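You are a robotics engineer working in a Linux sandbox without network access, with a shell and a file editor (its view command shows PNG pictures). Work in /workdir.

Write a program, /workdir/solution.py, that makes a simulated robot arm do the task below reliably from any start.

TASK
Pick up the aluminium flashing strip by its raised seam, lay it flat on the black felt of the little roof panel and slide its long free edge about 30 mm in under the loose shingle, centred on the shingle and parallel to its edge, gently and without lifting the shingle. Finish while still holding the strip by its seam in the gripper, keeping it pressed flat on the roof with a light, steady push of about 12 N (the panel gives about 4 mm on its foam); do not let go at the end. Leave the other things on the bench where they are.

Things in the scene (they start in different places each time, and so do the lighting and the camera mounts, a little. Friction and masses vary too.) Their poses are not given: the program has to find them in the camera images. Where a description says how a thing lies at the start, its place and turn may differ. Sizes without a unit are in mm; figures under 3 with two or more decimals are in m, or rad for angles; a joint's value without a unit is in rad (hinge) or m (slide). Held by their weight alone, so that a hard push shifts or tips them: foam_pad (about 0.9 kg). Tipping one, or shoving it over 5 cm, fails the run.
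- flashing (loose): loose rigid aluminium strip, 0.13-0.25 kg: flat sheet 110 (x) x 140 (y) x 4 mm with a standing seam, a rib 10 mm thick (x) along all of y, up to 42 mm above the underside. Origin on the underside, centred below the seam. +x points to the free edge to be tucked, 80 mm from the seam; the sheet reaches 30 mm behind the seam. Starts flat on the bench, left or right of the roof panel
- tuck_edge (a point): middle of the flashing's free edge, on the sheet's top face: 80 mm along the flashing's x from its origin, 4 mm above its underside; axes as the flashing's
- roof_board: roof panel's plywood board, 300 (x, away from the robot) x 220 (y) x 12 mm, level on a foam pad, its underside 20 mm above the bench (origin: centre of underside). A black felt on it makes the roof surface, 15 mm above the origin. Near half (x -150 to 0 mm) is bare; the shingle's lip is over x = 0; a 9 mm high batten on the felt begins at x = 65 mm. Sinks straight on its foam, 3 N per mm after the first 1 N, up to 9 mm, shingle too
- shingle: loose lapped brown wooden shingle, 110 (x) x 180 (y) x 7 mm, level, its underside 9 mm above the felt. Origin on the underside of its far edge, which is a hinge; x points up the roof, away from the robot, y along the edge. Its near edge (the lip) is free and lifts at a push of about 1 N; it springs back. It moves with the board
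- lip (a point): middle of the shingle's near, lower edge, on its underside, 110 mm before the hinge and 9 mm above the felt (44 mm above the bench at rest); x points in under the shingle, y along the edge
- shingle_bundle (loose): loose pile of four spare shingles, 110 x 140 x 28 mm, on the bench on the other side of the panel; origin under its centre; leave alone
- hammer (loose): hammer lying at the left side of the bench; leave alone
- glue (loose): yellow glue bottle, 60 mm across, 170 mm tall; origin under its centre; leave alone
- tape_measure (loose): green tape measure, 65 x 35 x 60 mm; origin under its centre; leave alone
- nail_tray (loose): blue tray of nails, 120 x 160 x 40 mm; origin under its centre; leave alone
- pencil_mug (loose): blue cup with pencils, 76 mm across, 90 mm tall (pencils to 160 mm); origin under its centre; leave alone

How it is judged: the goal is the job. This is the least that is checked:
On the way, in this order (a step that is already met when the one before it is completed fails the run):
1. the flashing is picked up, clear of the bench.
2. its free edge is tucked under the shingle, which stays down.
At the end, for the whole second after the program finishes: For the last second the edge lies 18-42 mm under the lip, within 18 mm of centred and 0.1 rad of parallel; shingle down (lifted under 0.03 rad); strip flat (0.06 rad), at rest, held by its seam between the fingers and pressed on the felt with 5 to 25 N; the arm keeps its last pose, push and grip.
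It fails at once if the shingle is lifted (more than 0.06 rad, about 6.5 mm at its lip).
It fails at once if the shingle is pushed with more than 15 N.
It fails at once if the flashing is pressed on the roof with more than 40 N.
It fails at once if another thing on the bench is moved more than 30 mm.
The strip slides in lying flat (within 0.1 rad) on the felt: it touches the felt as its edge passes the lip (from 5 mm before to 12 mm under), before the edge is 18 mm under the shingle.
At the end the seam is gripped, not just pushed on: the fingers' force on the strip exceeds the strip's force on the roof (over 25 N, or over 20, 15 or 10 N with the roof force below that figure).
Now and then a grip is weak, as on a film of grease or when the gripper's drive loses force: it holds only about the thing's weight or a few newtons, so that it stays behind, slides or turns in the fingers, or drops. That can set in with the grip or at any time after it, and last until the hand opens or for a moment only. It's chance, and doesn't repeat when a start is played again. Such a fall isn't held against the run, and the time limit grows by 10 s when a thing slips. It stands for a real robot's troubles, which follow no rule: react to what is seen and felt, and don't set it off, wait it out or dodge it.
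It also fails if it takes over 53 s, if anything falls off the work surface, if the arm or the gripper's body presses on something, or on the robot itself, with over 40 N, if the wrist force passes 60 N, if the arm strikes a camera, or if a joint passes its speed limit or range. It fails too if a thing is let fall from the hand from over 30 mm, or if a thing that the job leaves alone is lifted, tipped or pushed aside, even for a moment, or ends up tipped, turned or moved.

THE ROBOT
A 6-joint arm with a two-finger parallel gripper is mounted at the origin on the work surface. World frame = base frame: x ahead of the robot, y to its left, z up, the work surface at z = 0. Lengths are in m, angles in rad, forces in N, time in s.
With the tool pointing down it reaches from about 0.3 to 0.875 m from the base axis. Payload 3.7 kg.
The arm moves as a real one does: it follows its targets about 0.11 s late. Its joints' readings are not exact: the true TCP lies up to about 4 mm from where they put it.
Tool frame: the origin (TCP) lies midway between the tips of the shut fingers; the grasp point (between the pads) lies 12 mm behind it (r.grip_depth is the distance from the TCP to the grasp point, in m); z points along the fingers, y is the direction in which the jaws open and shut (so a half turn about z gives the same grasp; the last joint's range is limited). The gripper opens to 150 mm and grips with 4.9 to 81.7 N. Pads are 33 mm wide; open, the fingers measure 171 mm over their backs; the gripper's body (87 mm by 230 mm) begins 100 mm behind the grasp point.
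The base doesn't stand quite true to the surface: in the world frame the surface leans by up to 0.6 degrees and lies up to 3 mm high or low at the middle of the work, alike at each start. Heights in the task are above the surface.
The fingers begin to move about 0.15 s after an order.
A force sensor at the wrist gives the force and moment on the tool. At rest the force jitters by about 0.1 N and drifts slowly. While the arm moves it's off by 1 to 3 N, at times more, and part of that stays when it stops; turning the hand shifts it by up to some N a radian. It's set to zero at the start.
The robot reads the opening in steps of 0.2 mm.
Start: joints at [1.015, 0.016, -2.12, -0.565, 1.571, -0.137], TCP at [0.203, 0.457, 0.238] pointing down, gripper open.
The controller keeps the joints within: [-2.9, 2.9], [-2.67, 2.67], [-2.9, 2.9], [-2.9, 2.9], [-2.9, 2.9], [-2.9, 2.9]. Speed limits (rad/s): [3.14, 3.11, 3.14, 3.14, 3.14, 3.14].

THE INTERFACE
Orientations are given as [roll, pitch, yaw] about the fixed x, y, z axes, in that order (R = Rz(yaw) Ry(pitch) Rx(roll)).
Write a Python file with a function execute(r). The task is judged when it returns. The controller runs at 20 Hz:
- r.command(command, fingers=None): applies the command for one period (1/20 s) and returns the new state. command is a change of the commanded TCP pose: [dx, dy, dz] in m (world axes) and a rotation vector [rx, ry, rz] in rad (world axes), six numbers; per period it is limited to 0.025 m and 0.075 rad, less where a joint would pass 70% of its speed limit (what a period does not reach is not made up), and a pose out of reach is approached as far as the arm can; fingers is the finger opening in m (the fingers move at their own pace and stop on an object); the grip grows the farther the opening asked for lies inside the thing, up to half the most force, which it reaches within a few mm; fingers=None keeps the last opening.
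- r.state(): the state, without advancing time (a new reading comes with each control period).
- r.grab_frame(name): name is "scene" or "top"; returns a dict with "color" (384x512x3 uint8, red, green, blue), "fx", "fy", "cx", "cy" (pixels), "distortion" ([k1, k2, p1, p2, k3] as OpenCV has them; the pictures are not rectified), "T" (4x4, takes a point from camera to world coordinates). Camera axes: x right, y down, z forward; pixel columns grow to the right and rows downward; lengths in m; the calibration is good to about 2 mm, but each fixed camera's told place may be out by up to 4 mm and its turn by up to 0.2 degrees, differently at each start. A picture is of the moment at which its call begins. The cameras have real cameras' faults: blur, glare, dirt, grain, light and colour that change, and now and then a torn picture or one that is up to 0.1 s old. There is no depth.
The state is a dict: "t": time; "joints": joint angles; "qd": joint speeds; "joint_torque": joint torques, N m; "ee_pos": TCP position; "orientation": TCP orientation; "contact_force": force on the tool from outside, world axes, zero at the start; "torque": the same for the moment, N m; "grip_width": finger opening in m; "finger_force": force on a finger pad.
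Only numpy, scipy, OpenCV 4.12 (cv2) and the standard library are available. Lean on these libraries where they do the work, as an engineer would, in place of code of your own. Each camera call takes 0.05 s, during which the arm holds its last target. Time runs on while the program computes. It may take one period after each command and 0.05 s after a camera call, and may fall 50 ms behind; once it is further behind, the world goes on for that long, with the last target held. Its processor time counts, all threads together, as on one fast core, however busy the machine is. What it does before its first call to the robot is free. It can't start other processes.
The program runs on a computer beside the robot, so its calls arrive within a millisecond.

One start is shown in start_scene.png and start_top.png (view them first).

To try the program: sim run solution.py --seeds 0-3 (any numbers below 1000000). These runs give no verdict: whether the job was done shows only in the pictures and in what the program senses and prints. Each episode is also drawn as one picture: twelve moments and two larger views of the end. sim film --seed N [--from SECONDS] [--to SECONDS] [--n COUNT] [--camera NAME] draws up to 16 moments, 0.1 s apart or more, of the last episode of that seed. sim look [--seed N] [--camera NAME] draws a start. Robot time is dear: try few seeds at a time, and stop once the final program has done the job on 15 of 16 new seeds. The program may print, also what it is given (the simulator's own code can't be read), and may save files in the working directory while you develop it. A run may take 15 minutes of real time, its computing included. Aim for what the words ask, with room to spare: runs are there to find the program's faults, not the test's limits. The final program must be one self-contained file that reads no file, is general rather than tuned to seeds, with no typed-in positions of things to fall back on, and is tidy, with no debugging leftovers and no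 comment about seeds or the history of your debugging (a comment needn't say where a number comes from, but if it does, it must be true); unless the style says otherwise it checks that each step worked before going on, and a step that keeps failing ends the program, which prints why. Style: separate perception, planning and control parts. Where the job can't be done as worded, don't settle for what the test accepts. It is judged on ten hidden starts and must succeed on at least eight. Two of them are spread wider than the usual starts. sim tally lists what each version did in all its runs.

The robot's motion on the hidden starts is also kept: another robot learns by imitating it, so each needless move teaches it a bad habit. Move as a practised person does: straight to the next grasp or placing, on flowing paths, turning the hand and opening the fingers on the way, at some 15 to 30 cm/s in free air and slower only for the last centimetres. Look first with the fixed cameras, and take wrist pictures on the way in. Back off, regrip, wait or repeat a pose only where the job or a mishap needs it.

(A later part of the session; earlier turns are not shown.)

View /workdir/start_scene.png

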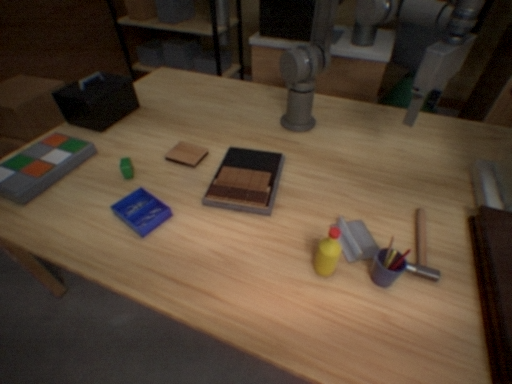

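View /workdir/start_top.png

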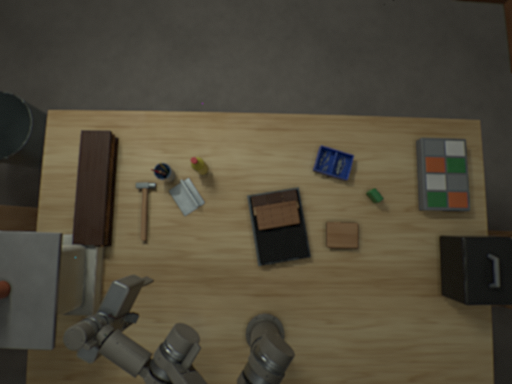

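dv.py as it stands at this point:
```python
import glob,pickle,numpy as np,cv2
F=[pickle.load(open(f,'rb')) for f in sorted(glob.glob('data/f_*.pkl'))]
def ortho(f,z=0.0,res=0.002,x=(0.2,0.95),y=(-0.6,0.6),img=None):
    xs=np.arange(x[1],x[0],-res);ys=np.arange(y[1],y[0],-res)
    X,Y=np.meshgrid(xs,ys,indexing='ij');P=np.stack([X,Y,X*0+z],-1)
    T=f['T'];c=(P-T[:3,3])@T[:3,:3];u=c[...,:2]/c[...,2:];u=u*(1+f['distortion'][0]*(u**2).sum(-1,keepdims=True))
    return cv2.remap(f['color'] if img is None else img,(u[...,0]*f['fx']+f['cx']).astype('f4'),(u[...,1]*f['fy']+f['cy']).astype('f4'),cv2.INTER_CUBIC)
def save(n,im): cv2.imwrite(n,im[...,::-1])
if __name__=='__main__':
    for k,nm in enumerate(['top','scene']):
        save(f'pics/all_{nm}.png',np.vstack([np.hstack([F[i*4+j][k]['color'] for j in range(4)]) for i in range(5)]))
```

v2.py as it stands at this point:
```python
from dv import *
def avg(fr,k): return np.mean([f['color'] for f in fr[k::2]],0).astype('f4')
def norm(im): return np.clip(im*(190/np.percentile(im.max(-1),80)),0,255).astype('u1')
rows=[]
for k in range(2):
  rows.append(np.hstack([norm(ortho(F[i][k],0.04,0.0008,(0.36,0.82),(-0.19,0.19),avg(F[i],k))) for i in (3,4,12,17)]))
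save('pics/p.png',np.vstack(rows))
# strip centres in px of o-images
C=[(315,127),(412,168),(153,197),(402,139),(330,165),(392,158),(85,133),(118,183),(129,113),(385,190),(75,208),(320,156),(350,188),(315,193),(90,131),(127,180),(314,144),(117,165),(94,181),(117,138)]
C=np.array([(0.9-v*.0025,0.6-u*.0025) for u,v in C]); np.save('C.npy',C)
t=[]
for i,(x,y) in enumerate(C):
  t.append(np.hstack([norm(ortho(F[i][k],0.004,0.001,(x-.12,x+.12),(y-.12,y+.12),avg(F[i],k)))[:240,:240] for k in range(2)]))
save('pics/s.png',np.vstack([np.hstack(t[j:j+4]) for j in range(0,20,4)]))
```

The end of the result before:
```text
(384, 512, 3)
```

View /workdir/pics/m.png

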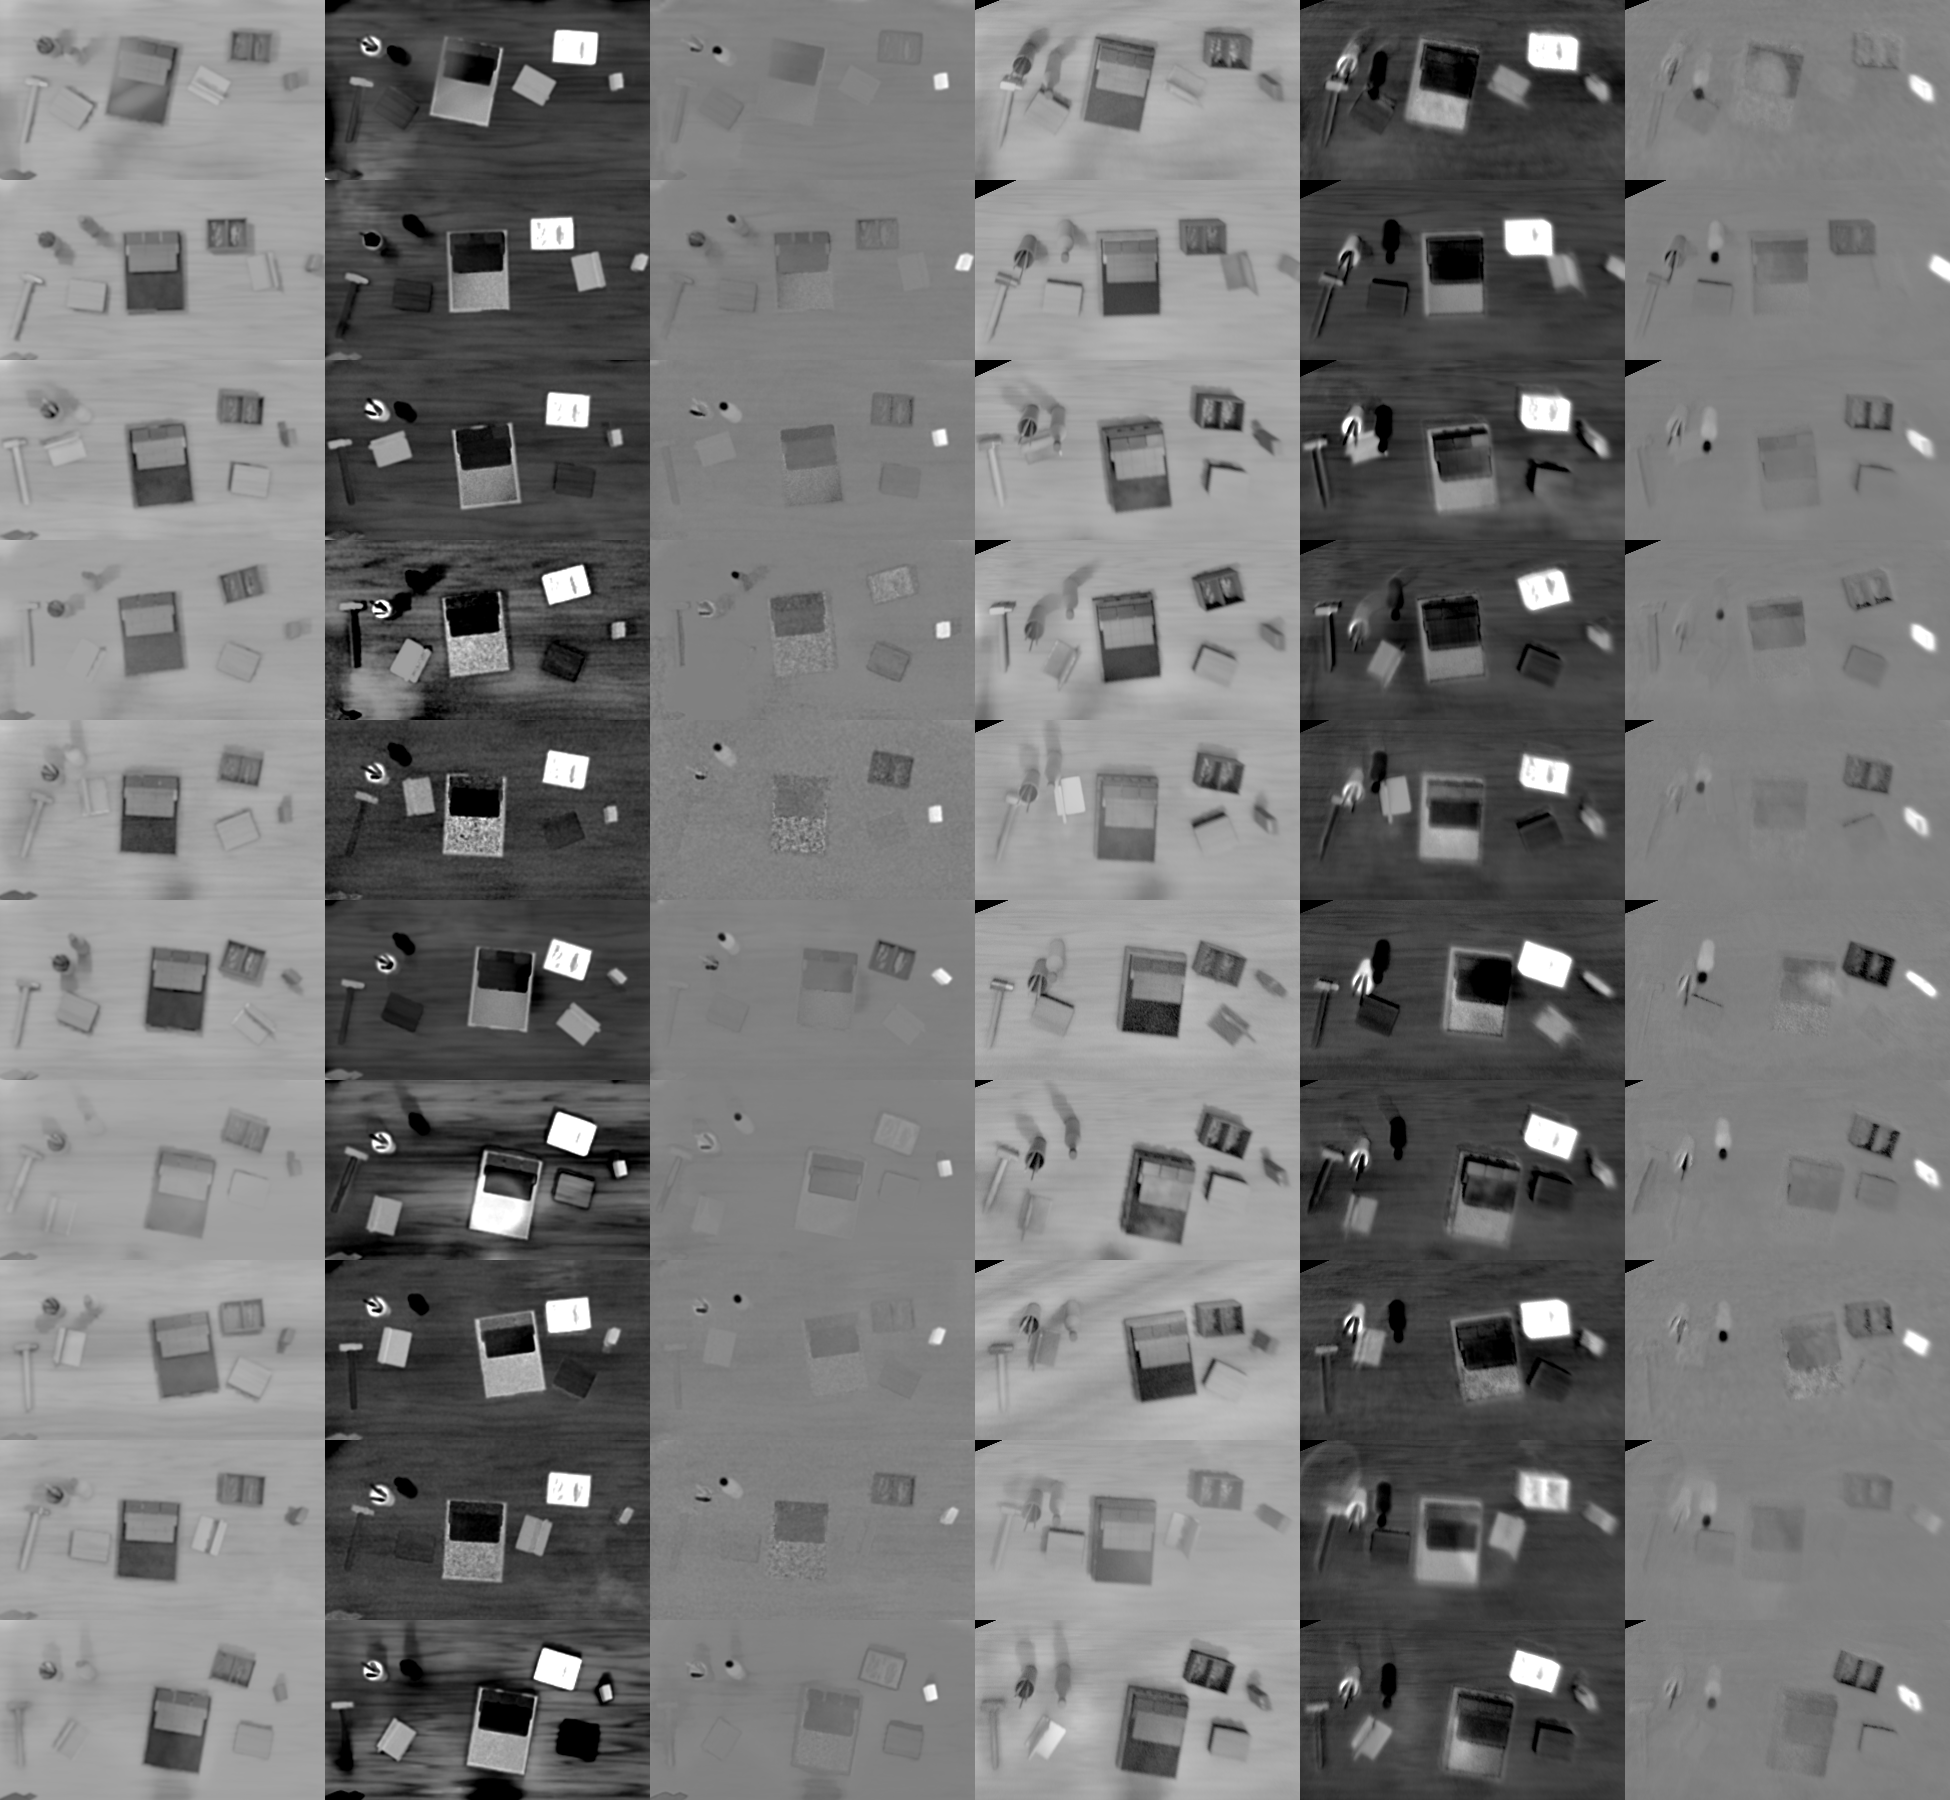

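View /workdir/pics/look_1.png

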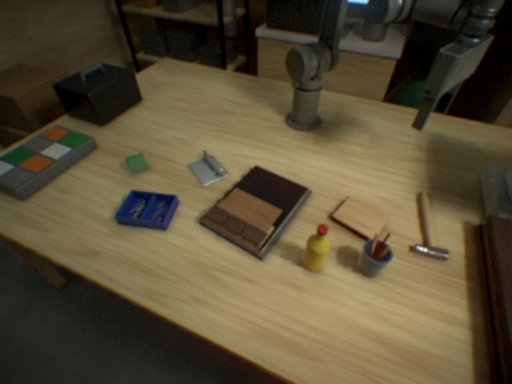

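```bash
cd /workdir; cat > p_head.py <<'E'
"""Tuck an aluminium flashing strip under a loose shingle and hold it pressed down.

Perception fits models of the roof panel, the strip and the tall bystanders to the two
fixed cameras, planning turns them into a grasp and collision-free paths, and control
runs the paths, feels for contact and recovers from slips.  Units: m, rad, N, s.
"""
from dataclasses import dataclass
from itertools import product

import cv2
import numpy as np
from scipy.interpolate import BSpline
from scipy.optimize import differential_evolution
from scipy.spatial.transform import Rotation, Slerp

cv2.setNumThreads(1)

# Strip, in its own frame.
SHEET = (np.array([-0.030, -0.070, 0.0]), np.array([0.080, 0.070, 0.004]))
SEAM = (np.array([-0.005, -0.070, 0.004]), np.array([0.005, 0.070, 0.042]))
EDGE_X = 0.080
SEAM_THICKNESS = 0.010
STRIP_MIDDLE = np.array([0.025, 0.0, 0.004])

# Roof panel, in a frame on the bench below the middle of the lip.
FELT_Z = 0.035
SHINGLE_TOP_Z = 0.051
PANEL_HALF = np.array([0.160, 0.120])
PANEL_TOP_Z = 0.065

UP = np.array([0.0, 0.0, 1.0])


class StepFailed(Exception):
    """A step cannot be completed; the message says why."""


@dataclass
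class Pose:
    """A rigid transform."""
    p: np.ndarray
    R: np.ndarray

    @staticmethod
    def level(x, y, z, yaw):
        return Pose(np.array([x, y, z], float), Rotation.from_euler("z", yaw).as_matrix())

    def __matmul__(self, other):
        return Pose(self.apply(other.p), self.R @ other.R)

    def apply(self, points):
        return np.asarray(points) @ self.R.T + self.p

    def inverse(self):
        return Pose(-self.R.T @ self.p, self.R.T)

    def moved(self, shift):
        return Pose(self.p + shift, self.R)

    @property
    def yaw(self):
        return float(np.arctan2(self.R[1, 0], self.R[0, 0]))

    @property
    def tilt(self):
        return float(np.arccos(np.clip(self.R[2, 2], -1.0, 1.0)))


def wrap(angle):
    return (angle + np.pi) % (2 * np.pi) - np.pi


def lattice(xs, ys, zs):
    """All points with the given coordinates, as an (n, 3) array."""
    return np.stack(np.meshgrid(xs, ys, zs, indexing="ij"), -1).reshape(-1, 3)


E
cat > p_perc.py <<'E'
# ======================================================================================
# Perception
# ======================================================================================

class View:
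    """One camera's picture, described relative to the bench's local colour.

    light: log brightness; grey: 0 for wood, 1 for grey, more for blue, below 0 for
    yellow and brown; green: above 0 for green and yellow, below 0 for red.
    """

    def __init__(self, frames):
        frame = frames[0]
        self.focal = np.array([frame["fx"], frame["fy"]])
        self.centre = np.array([frame["cx"], frame["cy"]])
        self.distortion = frame["distortion"]
        self.R, self.eye = frame["T"][:3, :3], frame["T"][:3, 3]

        a, b, c = (f["color"] for f in frames)    # the median of three rejects a torn picture
        median = np.maximum(np.minimum(a, b), np.minimum(np.maximum(a, b), c))
        image = cv2.GaussianBlur(median.astype(np.float32), (0, 0), 0.6)
        small = cv2.resize(median, None, fx=0.25, fy=0.25, interpolation=cv2.INTER_AREA)
        bench = cv2.resize(cv2.medianBlur(small, 27).astype(np.float32), image.shape[1::-1])
        total, warm, green = self._channels(image)
        bench_total, bench_warm, bench_green = self._channels(bench)
        scale = np.maximum(bench_warm, 0.04)
        self.light = np.log(total / bench_total)
        self.grey = (bench_warm - warm) / scale
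        self.green = green - bench_green * warm / scale
        self.slopes = np.dstack([cv2.Sobel(m, cv2.CV_32F, dx, 1 - dx, scale=0.125)
                                 for m in (total / bench_total, np.clip(self.grey, -0.2, 1.2))
                                 for dx in (1, 0)])

    @staticmethod
    def _channels(image):
        red, green, blue = cv2.split(image)
        total = red + green + blue + 15.0
        return total, (red - blue) / total, (green - 0.5 * (red + blue)) / total

    def pixels(self, points):
        k1, k2, p1, p2, k3 = self.distortion
        cam = (points - self.eye) @ self.R
        x, y = cam[..., 0] / cam[..., 2], cam[..., 1] / cam[..., 2]
        r2 = x * x + y * y
        radial = 1 + r2 * (k1 + r2 * (k2 + r2 * k3))
        u = x * radial + 2 * p1 * x * y + p2 * (r2 + 2 * x * x)
        v = y * radial + 2 * p2 * x * y + p1 * (r2 + 2 * y * y)
        return (np.stack([u, v], -1) * self.focal + self.centre).astype(np.float32)

    def sample(self, image, points):
        """Values of an image at an (n, m, 3) array of world points."""
        return cv2.remap(image, self.pixels(points), None, cv2.INTER_LINEAR)

    def slope_across(self, starts, ends):
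        """Slopes of brightness and greyness across short world segments, and their length in pixels."""
        a, b = self.pixels(starts), self.pixels(ends)
        along = b - a
        length = np.hypot(along[..., 0], along[..., 1]) + 1e-6
        slopes = sum(cv2.remap(self.slopes, a + f * along, None, cv2.INTER_LINEAR)
                     for f in (1 / 6, 3 / 6, 5 / 6)) / 3
        nu, nv = along[..., 1] / length, -along[..., 0] / length
        return (slopes[..., 0] * nu + slopes[..., 1] * nv,
                slopes[..., 2] * nu + slopes[..., 3] * nv, length)

    def silhouette(self, points):
        """Mask of the pixels covered by the convex hull of world points."""
        mask = np.zeros(self.light.shape, np.uint8)
        cv2.fillConvexPoly(mask, cv2.convexHull(np.round(self.pixels(points)).astype(np.int32)), 1)
        return mask > 0


def segments(lines, length):
    """Cut (start, end) lines into pieces of about the given length: (starts, ends)."""
    cuts = [np.linspace(a, b, 1 + max(1, round(np.linalg.norm(np.subtract(a, b)) / length)))
            for a, b in lines]
    return np.vstack([c[:-1] for c in cuts]), np.vstack([c[1:] for c in cuts])


def place(points, origins, rotations):
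    """Model points under each of n poses: (n, m, 3)."""
    return points @ rotations.transpose(0, 2, 1) + origins[:, None]


def search(score, guess, spread, pivot=np.zeros(3), size=30, rounds=18):
    """Best pose near a guess, and its score.

    spread bounds the shift of the pivot (x, y, z) and the turn about it (roll, pitch,
    yaw) in the guess's frame; zeros stay fixed.  score rates n poses at once.
    """
    spread = np.asarray(spread, float)
    free = spread > 0

    def poses(x):
        change = np.zeros((x.shape[1], 6))
        change[:, free] = x.T * spread[free]
        rotations = guess.R @ Rotation.from_euler("xyz", change[:, 3:]).as_matrix()
        return guess.apply(pivot + change[:, :3]) - rotations @ pivot, rotations

    n = int(free.sum())
    best = differential_evolution(lambda x: -score(*poses(x)), [(-1, 1)] * n, x0=np.zeros(n),
                                  popsize=size // n, maxiter=rounds, tol=0, mutation=(0.4, 0.9),
                                  recombination=0.9, polish=False, vectorized=True,
                                  updating="deferred", rng=0)
    origins, rotations = poses(best.x[:, None])
    return Pose(origins[0], rotations[0]), -float(best.fun)


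CELL = 0.005
BENCH_GRID = np.stack(np.meshgrid(np.arange(0.15, 0.95, CELL), np.arange(-0.68, 0.68, CELL), [0.0],
                                  indexing="ij"), -1)[:, :, 0]


def plan_view(view, image, height, width):
    """An image laid out on a level plane, averaged over a square of the given width."""
    cells = int(width / CELL) | 1
    return cv2.blur(view.sample(image, BENCH_GRID + height * UP), (cells, cells),
                    borderType=cv2.BORDER_CONSTANT)


def peaks(plan, count, apart):
    """The highest separate points of a plan view: [(x, y, value)]."""
    plan, found = plan.copy(), []
    for _ in range(count):
        _, value, _, (column, row) = cv2.minMaxLoc(plan)
        found.append((*BENCH_GRID[row, column, :2], value))
        cv2.circle(plan, (column, row), int(apart / CELL), -np.inf, -1)
    return found


# ---- roof panel ----

FELT_POINTS = lattice(np.linspace(-0.14, -0.015, 8), np.linspace(-0.1, 0.1, 11), [FELT_Z])
SHINGLE_POINTS = lattice(np.linspace(0.008, 0.1, 6), np.linspace(-0.082, 0.082, 9), [SHINGLE_TOP_Z])
PANEL_CORNERS = lattice(PANEL_HALF[0] * np.array([-1, 1]), PANEL_HALF[1] * np.array([-1, 1]),
                        [0.0, PANEL_TOP_Z])
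# Edges that have the brighter side on their left, seen from above.
LIP_EDGES = segments([((0.0, 0.085, SHINGLE_TOP_Z), (0.0, -0.085, SHINGLE_TOP_Z)),
                      ((0.005, -0.09, SHINGLE_TOP_Z), (0.06, -0.09, SHINGLE_TOP_Z)),
                      ((0.06, 0.09, SHINGLE_TOP_Z), (0.005, 0.09, SHINGLE_TOP_Z))], 0.02)
RIM_EDGES = segments([((-0.15, 0.118, 0.02), (0.15, 0.118, 0.02)),
                      ((0.15, -0.118, 0.02), (-0.15, -0.118, 0.02)),
                      ((-0.158, -0.11, 0.02), (-0.158, 0.11, 0.02))], 0.03)


def edge_match(view, edges, origins, rotations):
    bright, _, length = view.slope_across(*(place(e, origins, rotations) for e in edges))
    return (np.tanh(bright / 0.15) * length).sum(1) / length.sum(1)


def fit_roof(view, guess):
    """The roof as one camera sees it, from the shingle's outline."""
    return search(lambda o, r: edge_match(view, LIP_EDGES, o, r), guess, [0.012, 0.012, 0, 0, 0, 0.06])


def find_roof(views):
    """The roof's pose as each camera sees it."""
    dark = sum(plan_view(v, np.clip(-v.light, 0, 0.6), FELT_Z, 0.24) for v in views)
    x, y, _ = peaks(dark, 1, 0.1)[0]

    def score(origins, rotations):
        felt, shingle = (place(p, origins, rotations) for p in (FELT_POINTS, SHINGLE_POINTS))
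        total = 0.0
        for v in views:
            total += (np.clip(-v.sample(v.light, felt) / 0.6, 0, 1).mean(1)
                      + np.clip(v.sample(v.grey, felt), 0, 0.7).mean(1)
                      - np.clip(v.sample(v.grey, shingle), 0, 0.7).mean(1)
                      + np.clip(-v.sample(v.light, shingle) / 0.2, 0, 1).mean(1) * 0.5
                      + edge_match(v, LIP_EDGES, origins, rotations)
                      + edge_match(v, RIM_EDGES, origins, rotations) * 0.5)
        return total

    rough, _ = search(score, Pose.level(x, y, 0, 0), [0.07, 0.06, 0, 0, 0, 0.7], size=45, rounds=20)
    return [fit_roof(v, rough) for v in views]


# ---- strip ----

def box_faces(box, step):
    """Points on a box's top and sides, with outward normals scaled by the area they stand for."""
    low, high = box
    counts = np.maximum(1, np.round((high - low) / step)).astype(int)
    size = (high - low) / counts
    points, areas = [], []
    for axis, sign in ((2, 1), (0, 1), (0, -1), (1, 1), (1, -1)):
        ticks = [low[i] + size[i] * (np.arange(counts[i]) + 0.5) for i in range(3)]
        ticks[axis] = [high[axis] if sign > 0 else low[axis]]
        points.append(lattice(*ticks))
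        areas.append(np.tile(sign * np.eye(3)[axis] * size.prod() / size[axis], (len(points[-1]), 1)))
    return np.vstack(points), np.vstack(areas)


def strip_lines():
    (x0, y0, _), (x1, y1, z1) = SHEET
    (s0, _, _), (s1, _, z2) = SEAM
    lines = [((x, y0, z), (x, y1, z)) for x, z in ((x0, z1), (x1, z1), (s0, z1), (s1, z1), (s0, z2), (s1, z2))]
    for y in (y0, y1):
        lines += [((x0, y, z1), (s0, y, z1)), ((s1, y, z1), (x1, y, z1)), ((s0, y, z2), (s1, y, z2)),
                  ((s0, y, z1), (s0, y, z2)), ((s1, y, z1), (s1, y, z2))]
    return lines


STRIP_POINTS, STRIP_AREAS = (np.vstack(a) for a in zip(box_faces(SHEET, 0.012), box_faces(SEAM, 0.012)))
STRIP_EDGES = segments(strip_lines(), 0.028)
STRIP_CORNERS = np.vstack([lattice(*zip(*box)) for box in (SHEET, SEAM)])


def clear_of_seam(points, eyes):
    """Whether the sight lines from n eyes to m points, in the strip's frame, miss the seam."""
    enter, leave = 0.0, 1.0
    for axis in range(3):
        reach = eyes[:, None, axis] - points[:, axis] + 1e-9
        a, b = ((bound[axis] + inset - points[:, axis]) / reach
                for bound, inset in zip(SEAM, (3e-4, -3e-4)))
        enter, leave = np.maximum(enter, np.minimum(a, b)), np.minimum(leave, np.maximum(a, b))
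    return enter > leave


def strip_match(view, metal, origins, rotations):
    """How well strips at n poses explain a picture: metal inside the outline, and edges."""
    eyes = np.einsum("ni,nij->nj", view.eye - origins, rotations)
    shown = np.maximum(0, eyes @ STRIP_AREAS.T) * clear_of_seam(STRIP_POINTS, eyes)
    shown /= np.linalg.norm(eyes, axis=1)[:, None] * 0.012
    inside = (shown * view.sample(metal, place(STRIP_POINTS, origins, rotations))).sum(1)
    bright, grey, length = view.slope_across(*(place(e, origins, rotations) for e in STRIP_EDGES))
    length = length * clear_of_seam(0.5 * sum(STRIP_EDGES), eyes)
    strength = np.tanh(np.hypot(bright / 0.12, grey / 0.3))
    return 0.5 * inside + (strength * length).sum(1) / length.sum(1)


def metal_map(view, roof):
    """Per pixel: 1 for aluminium, -1 for wood, 0 for what may hide the strip."""
    metal = np.clip((view.grey - 0.45) / 0.3, -1, 1)
    metal[(view.grey > 1.8) | (view.grey < -0.5) | (np.abs(view.green) > 0.09)] = 0
    metal[view.silhouette(roof.apply(PANEL_CORNERS))] = 0
    return metal


def find_strip(views, roof):
    """The strip lying flat on the bench: (pose, score)."""
    metals = [metal_map(v, roof) for v in views]

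    def score(origins, rotations):
        return sum(strip_match(v, m, origins, rotations) for v, m in zip(views, metals)) / len(views)

    plan = sum(plan_view(v, m, 0.01, 0.1) for v, m in zip(views, metals))
    yaws = np.linspace(-np.pi, np.pi, 24, endpoint=False)
    turns = Rotation.from_euler("z", yaws).as_matrix()
    starts = []
    for x, y, _ in peaks(plan, 4, 0.07):
        origins = np.array([x, y, STRIP_MIDDLE[2]]) - turns @ STRIP_MIDDLE
        scores = score(origins, turns)
        starts.append((scores.max(), Pose(origins[scores.argmax()], turns[scores.argmax()])))
    start = max(starts, key=lambda s: s[0])[1]
    start, _ = search(score, start, [0.03, 0.03, 0, 0, 0, 0.4], STRIP_MIDDLE, 24, 8)
    fits = []
    for quarter in range(4):
        turn = Rotation.from_euler("z", quarter * np.pi / 2).as_matrix()
        guess = start @ Pose(STRIP_MIDDLE - turn @ STRIP_MIDDLE, turn)
        fits.append(search(score, guess, [0.015, 0.015, 0, 0, 0, 0.2], STRIP_MIDDLE, 18, 12))
    find_strip.fits = fits
    return max(fits, key=lambda f: f[1])
E
cat > t1.py <<'E'
from dv import *
import time,sys
exec(open('p_head.py').read()+open('p_perc.py').read())
def draw(v,img,pose,edges,c,half,S=4,seam=False):
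    uv=v.pixels(c[None])[0].round().astype(int)
    M=np.float32([[S,0,-S*(uv[0]-half)],[0,S,-S*(uv[1]-half)]])
    im=cv2.warpAffine(img,M,(2*half*S,)*2,flags=cv2.INTER_CUBIC)
    im=np.clip(im*(190/np.percentile(im.max(-1),80)),0,255).astype('u1')
    vis=clear_of_seam(.5*sum(edges),pose.inverse().apply(v.eye)[None])[0] if seam else np.ones(len(edges[0]),bool)
    for a,b in zip(*[v.pixels(pose.apply(e[vis]))*S+M[:,2] for e in edges]):
        cv2.line(im,tuple((a*8).astype(int)),tuple(((a+.6*(b-a))*8).astype(int)),(255,0,0),1,cv2.LINE_AA,3)
    return im
if __name__=='__main__':
  T=[];Rr=[]
  for i,fr in enumerate(F):
    t0=time.process_time()
    views=[View(fr[k::2][:3]) for k in range(2)];t1=time.process_time()
    roofs=find_roof(views);t2=time.process_time()
    s,sc=find_strip(views,roofs[0][0]);t3=time.process_time()
    d=roofs[0][0].inverse()@roofs[1][0]
    print(i,'roof',roofs[0][0].p[:2].round(3),'%.2f'%roofs[0][0].yaw,'d',(d.p[:2]*1e3).round(1),'%.3f'%d.yaw,'%.2f %.2f'%(roofs[0][1],roofs[1][1]),'strip',s.p[:2].round(3),'%.2f'%s.yaw,np.sort([f[1] for f in find_strip.fits])[::-1].round(2),'t %.2f %.2f %.2f'%(t1-t0,t2-t1,t3-t2))
    T.append(np.hstack([draw(views[k],fr[k]['color'],s,STRIP_EDGES,s.apply(STRIP_MIDDLE),30,4,True) for k in range(2)]))
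    Rr.append(np.hstack([draw(views[k],fr[k]['color'],roofs[k][0],LIP_EDGES,roofs[k][0].p+.04*UP,40,3) for k in range(2)]))
  save('pics/s.png',np.vstack([np.hstack(T[j:j+4]) for j in range(0,len(T)-3,4)]))
  save('pics/p.png',np.vstack([np.hstack(Rr[j:j+4]) for j in range(0,len(T)-3,4)]))
E
OMP_NUM_THREADS=1 OPENBLAS_NUM_THREADS=1 python3 t1.py
```

View /workdir/pics/s.png

View /workdir/pics/p.png

```text
0 roof [0.593 0.084] -0.19 d [0.7 1.2] -0.008 0.48 0.78 strip [ 0.558 -0.171] -0.49 [1.1  0.92 0.55 0.53] t 0.04 0.08 0.10
1 roof [ 0.59  -0.014] 0.18 d [ 8.9 -3.2] -0.004 0.81 0.85 strip [ 0.461 -0.446] 0.68 [1.06 0.92 0.63 0.61] t 0.02 0.08 0.11
2 roof [ 0.607 -0.041] -0.09 d [ 2.4 -0. ] 0.009 0.73 0.81 strip [0.388 0.193] 0.88 [1.14 0.93 0.67 0.63] t 0.02 0.08 0.10
3 roof [0.557 0.039] 0.02 d [1.2 4.1] 0.007 0.77 0.71 strip [ 0.563 -0.426] 1.80 [1.05 0.84 0.55 0.5 ] t 0.02 0.08 0.10
4 roof [0.585 0.031] -0.16 d [-2.9  2.5] -0.005 0.83 0.84 strip [ 0.468 -0.21 ] -0.54 [1.02 0.87 0.55 0.52] t 0.02 0.08 0.12
5 roof [ 0.588 -0.076] -0.18 d [-1.1  0.2] -0.011 0.83 0.76 strip [ 0.49  -0.397] 0.88 [0.93 0.78 0.52 0.52] t 0.01 0.08 0.10
6 roof [0.495 0.006] 0.11 d [7.  0.5] 0.003 0.82 0.83 strip [0.594 0.398] -2.86 [1.03 0.83 0.6  0.58] t 0.01 0.07 0.10
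7 roof [0.544 0.051] 0.10 d [-3.9 -0.6] -0.003 0.73 0.82 strip [0.426 0.286] 1.10 [0.95 0.75 0.5  0.48] t 0.02 0.08 0.10
8 roof [0.537 0.053] -0.05 d [ 1.7 -1.4] 0.003 0.80 0.69 strip [0.612 0.302] -1.42 [1.25 1.01 0.67 0.63] t 0.03 0.08 0.10
9 roof [ 0.562 -0.053] -0.11 d [0.4 5.2] -0.000 0.78 0.74 strip [ 0.444 -0.378] 2.44 [1.03 0.86 0.58 0.5 ] t 0.02 0.07 0.10
10 roof [ 0.459 -0.07 ] -0.20 d [7.  0.1] 0.015 0.57 0.66 strip [0.387 0.438] -1.83 [0.92 0.74 0.5  0.45] t 0.01 0.08 0.10
11 roof [0.566 0.067] -0.14 d [5.5 3.8] -0.016 0.83 0.85 strip [ 0.525 -0.223] 2.14 [1.06 0.88 0.61 0.53] t 0.01 0.08 0.10
12 roof [ 0.541 -0.04 ] -0.12 d [5.6 2. ] -0.017 0.73 0.58 strip [ 0.413 -0.257] -0.82 [1.08 0.83 0.58 0.52] t 0.01 0.08 0.10
13 roof [0.613 0.088] -0.09 d [-4.6 -1.6] -0.019 0.68 0.85 strip [ 0.398 -0.202] 0.75 [1.11 0.92 0.63 0.62] t 0.01 0.08 0.10
14 roof [ 0.545 -0.087] 0.15 d [0.5 1.9] 0.003 0.70 0.75 strip [0.58  0.399] -1.78 [1.16 0.93 0.58 0.58] t 0.02 0.08 0.10
15 roof [ 0.574 -0.089] -0.18 d [1.5 8.7] 0.004 0.82 0.74 strip [0.435 0.298] -0.56 [1.14 0.94 0.6  0.58] t 0.02 0.08 0.10
16 roof [0.517 0.053] -0.06 d [12.   8.8] 0.000 0.82 0.62 strip [ 0.535 -0.205] 1.26 [1.04 0.87 0.61 0.59] t 0.03 0.08 0.10
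17 roof [ 0.498 -0.069] -0.06 d [7.6 2.3] -0.017 0.80 0.79 strip [0.479 0.285] 1.00 [1.11 0.89 0.59 0.58] t 0.02 0.08 0.10
18 roof [ 0.476 -0.055] -0.17 d [5.  8.9] -0.010 0.79 0.60 strip [0.46  0.388] -2.14 [1.11 0.97 0.65 0.6 ] t 0.02 0.07 0.10
19 roof [ 0.599 -0.073] -0.17 d [-3.8  0.5] -0.015 0.77 0.77 strip [0.573 0.321] -2.39 [0.95 0.86 0.52 0.51] t 0.02 0.08 0.10
```

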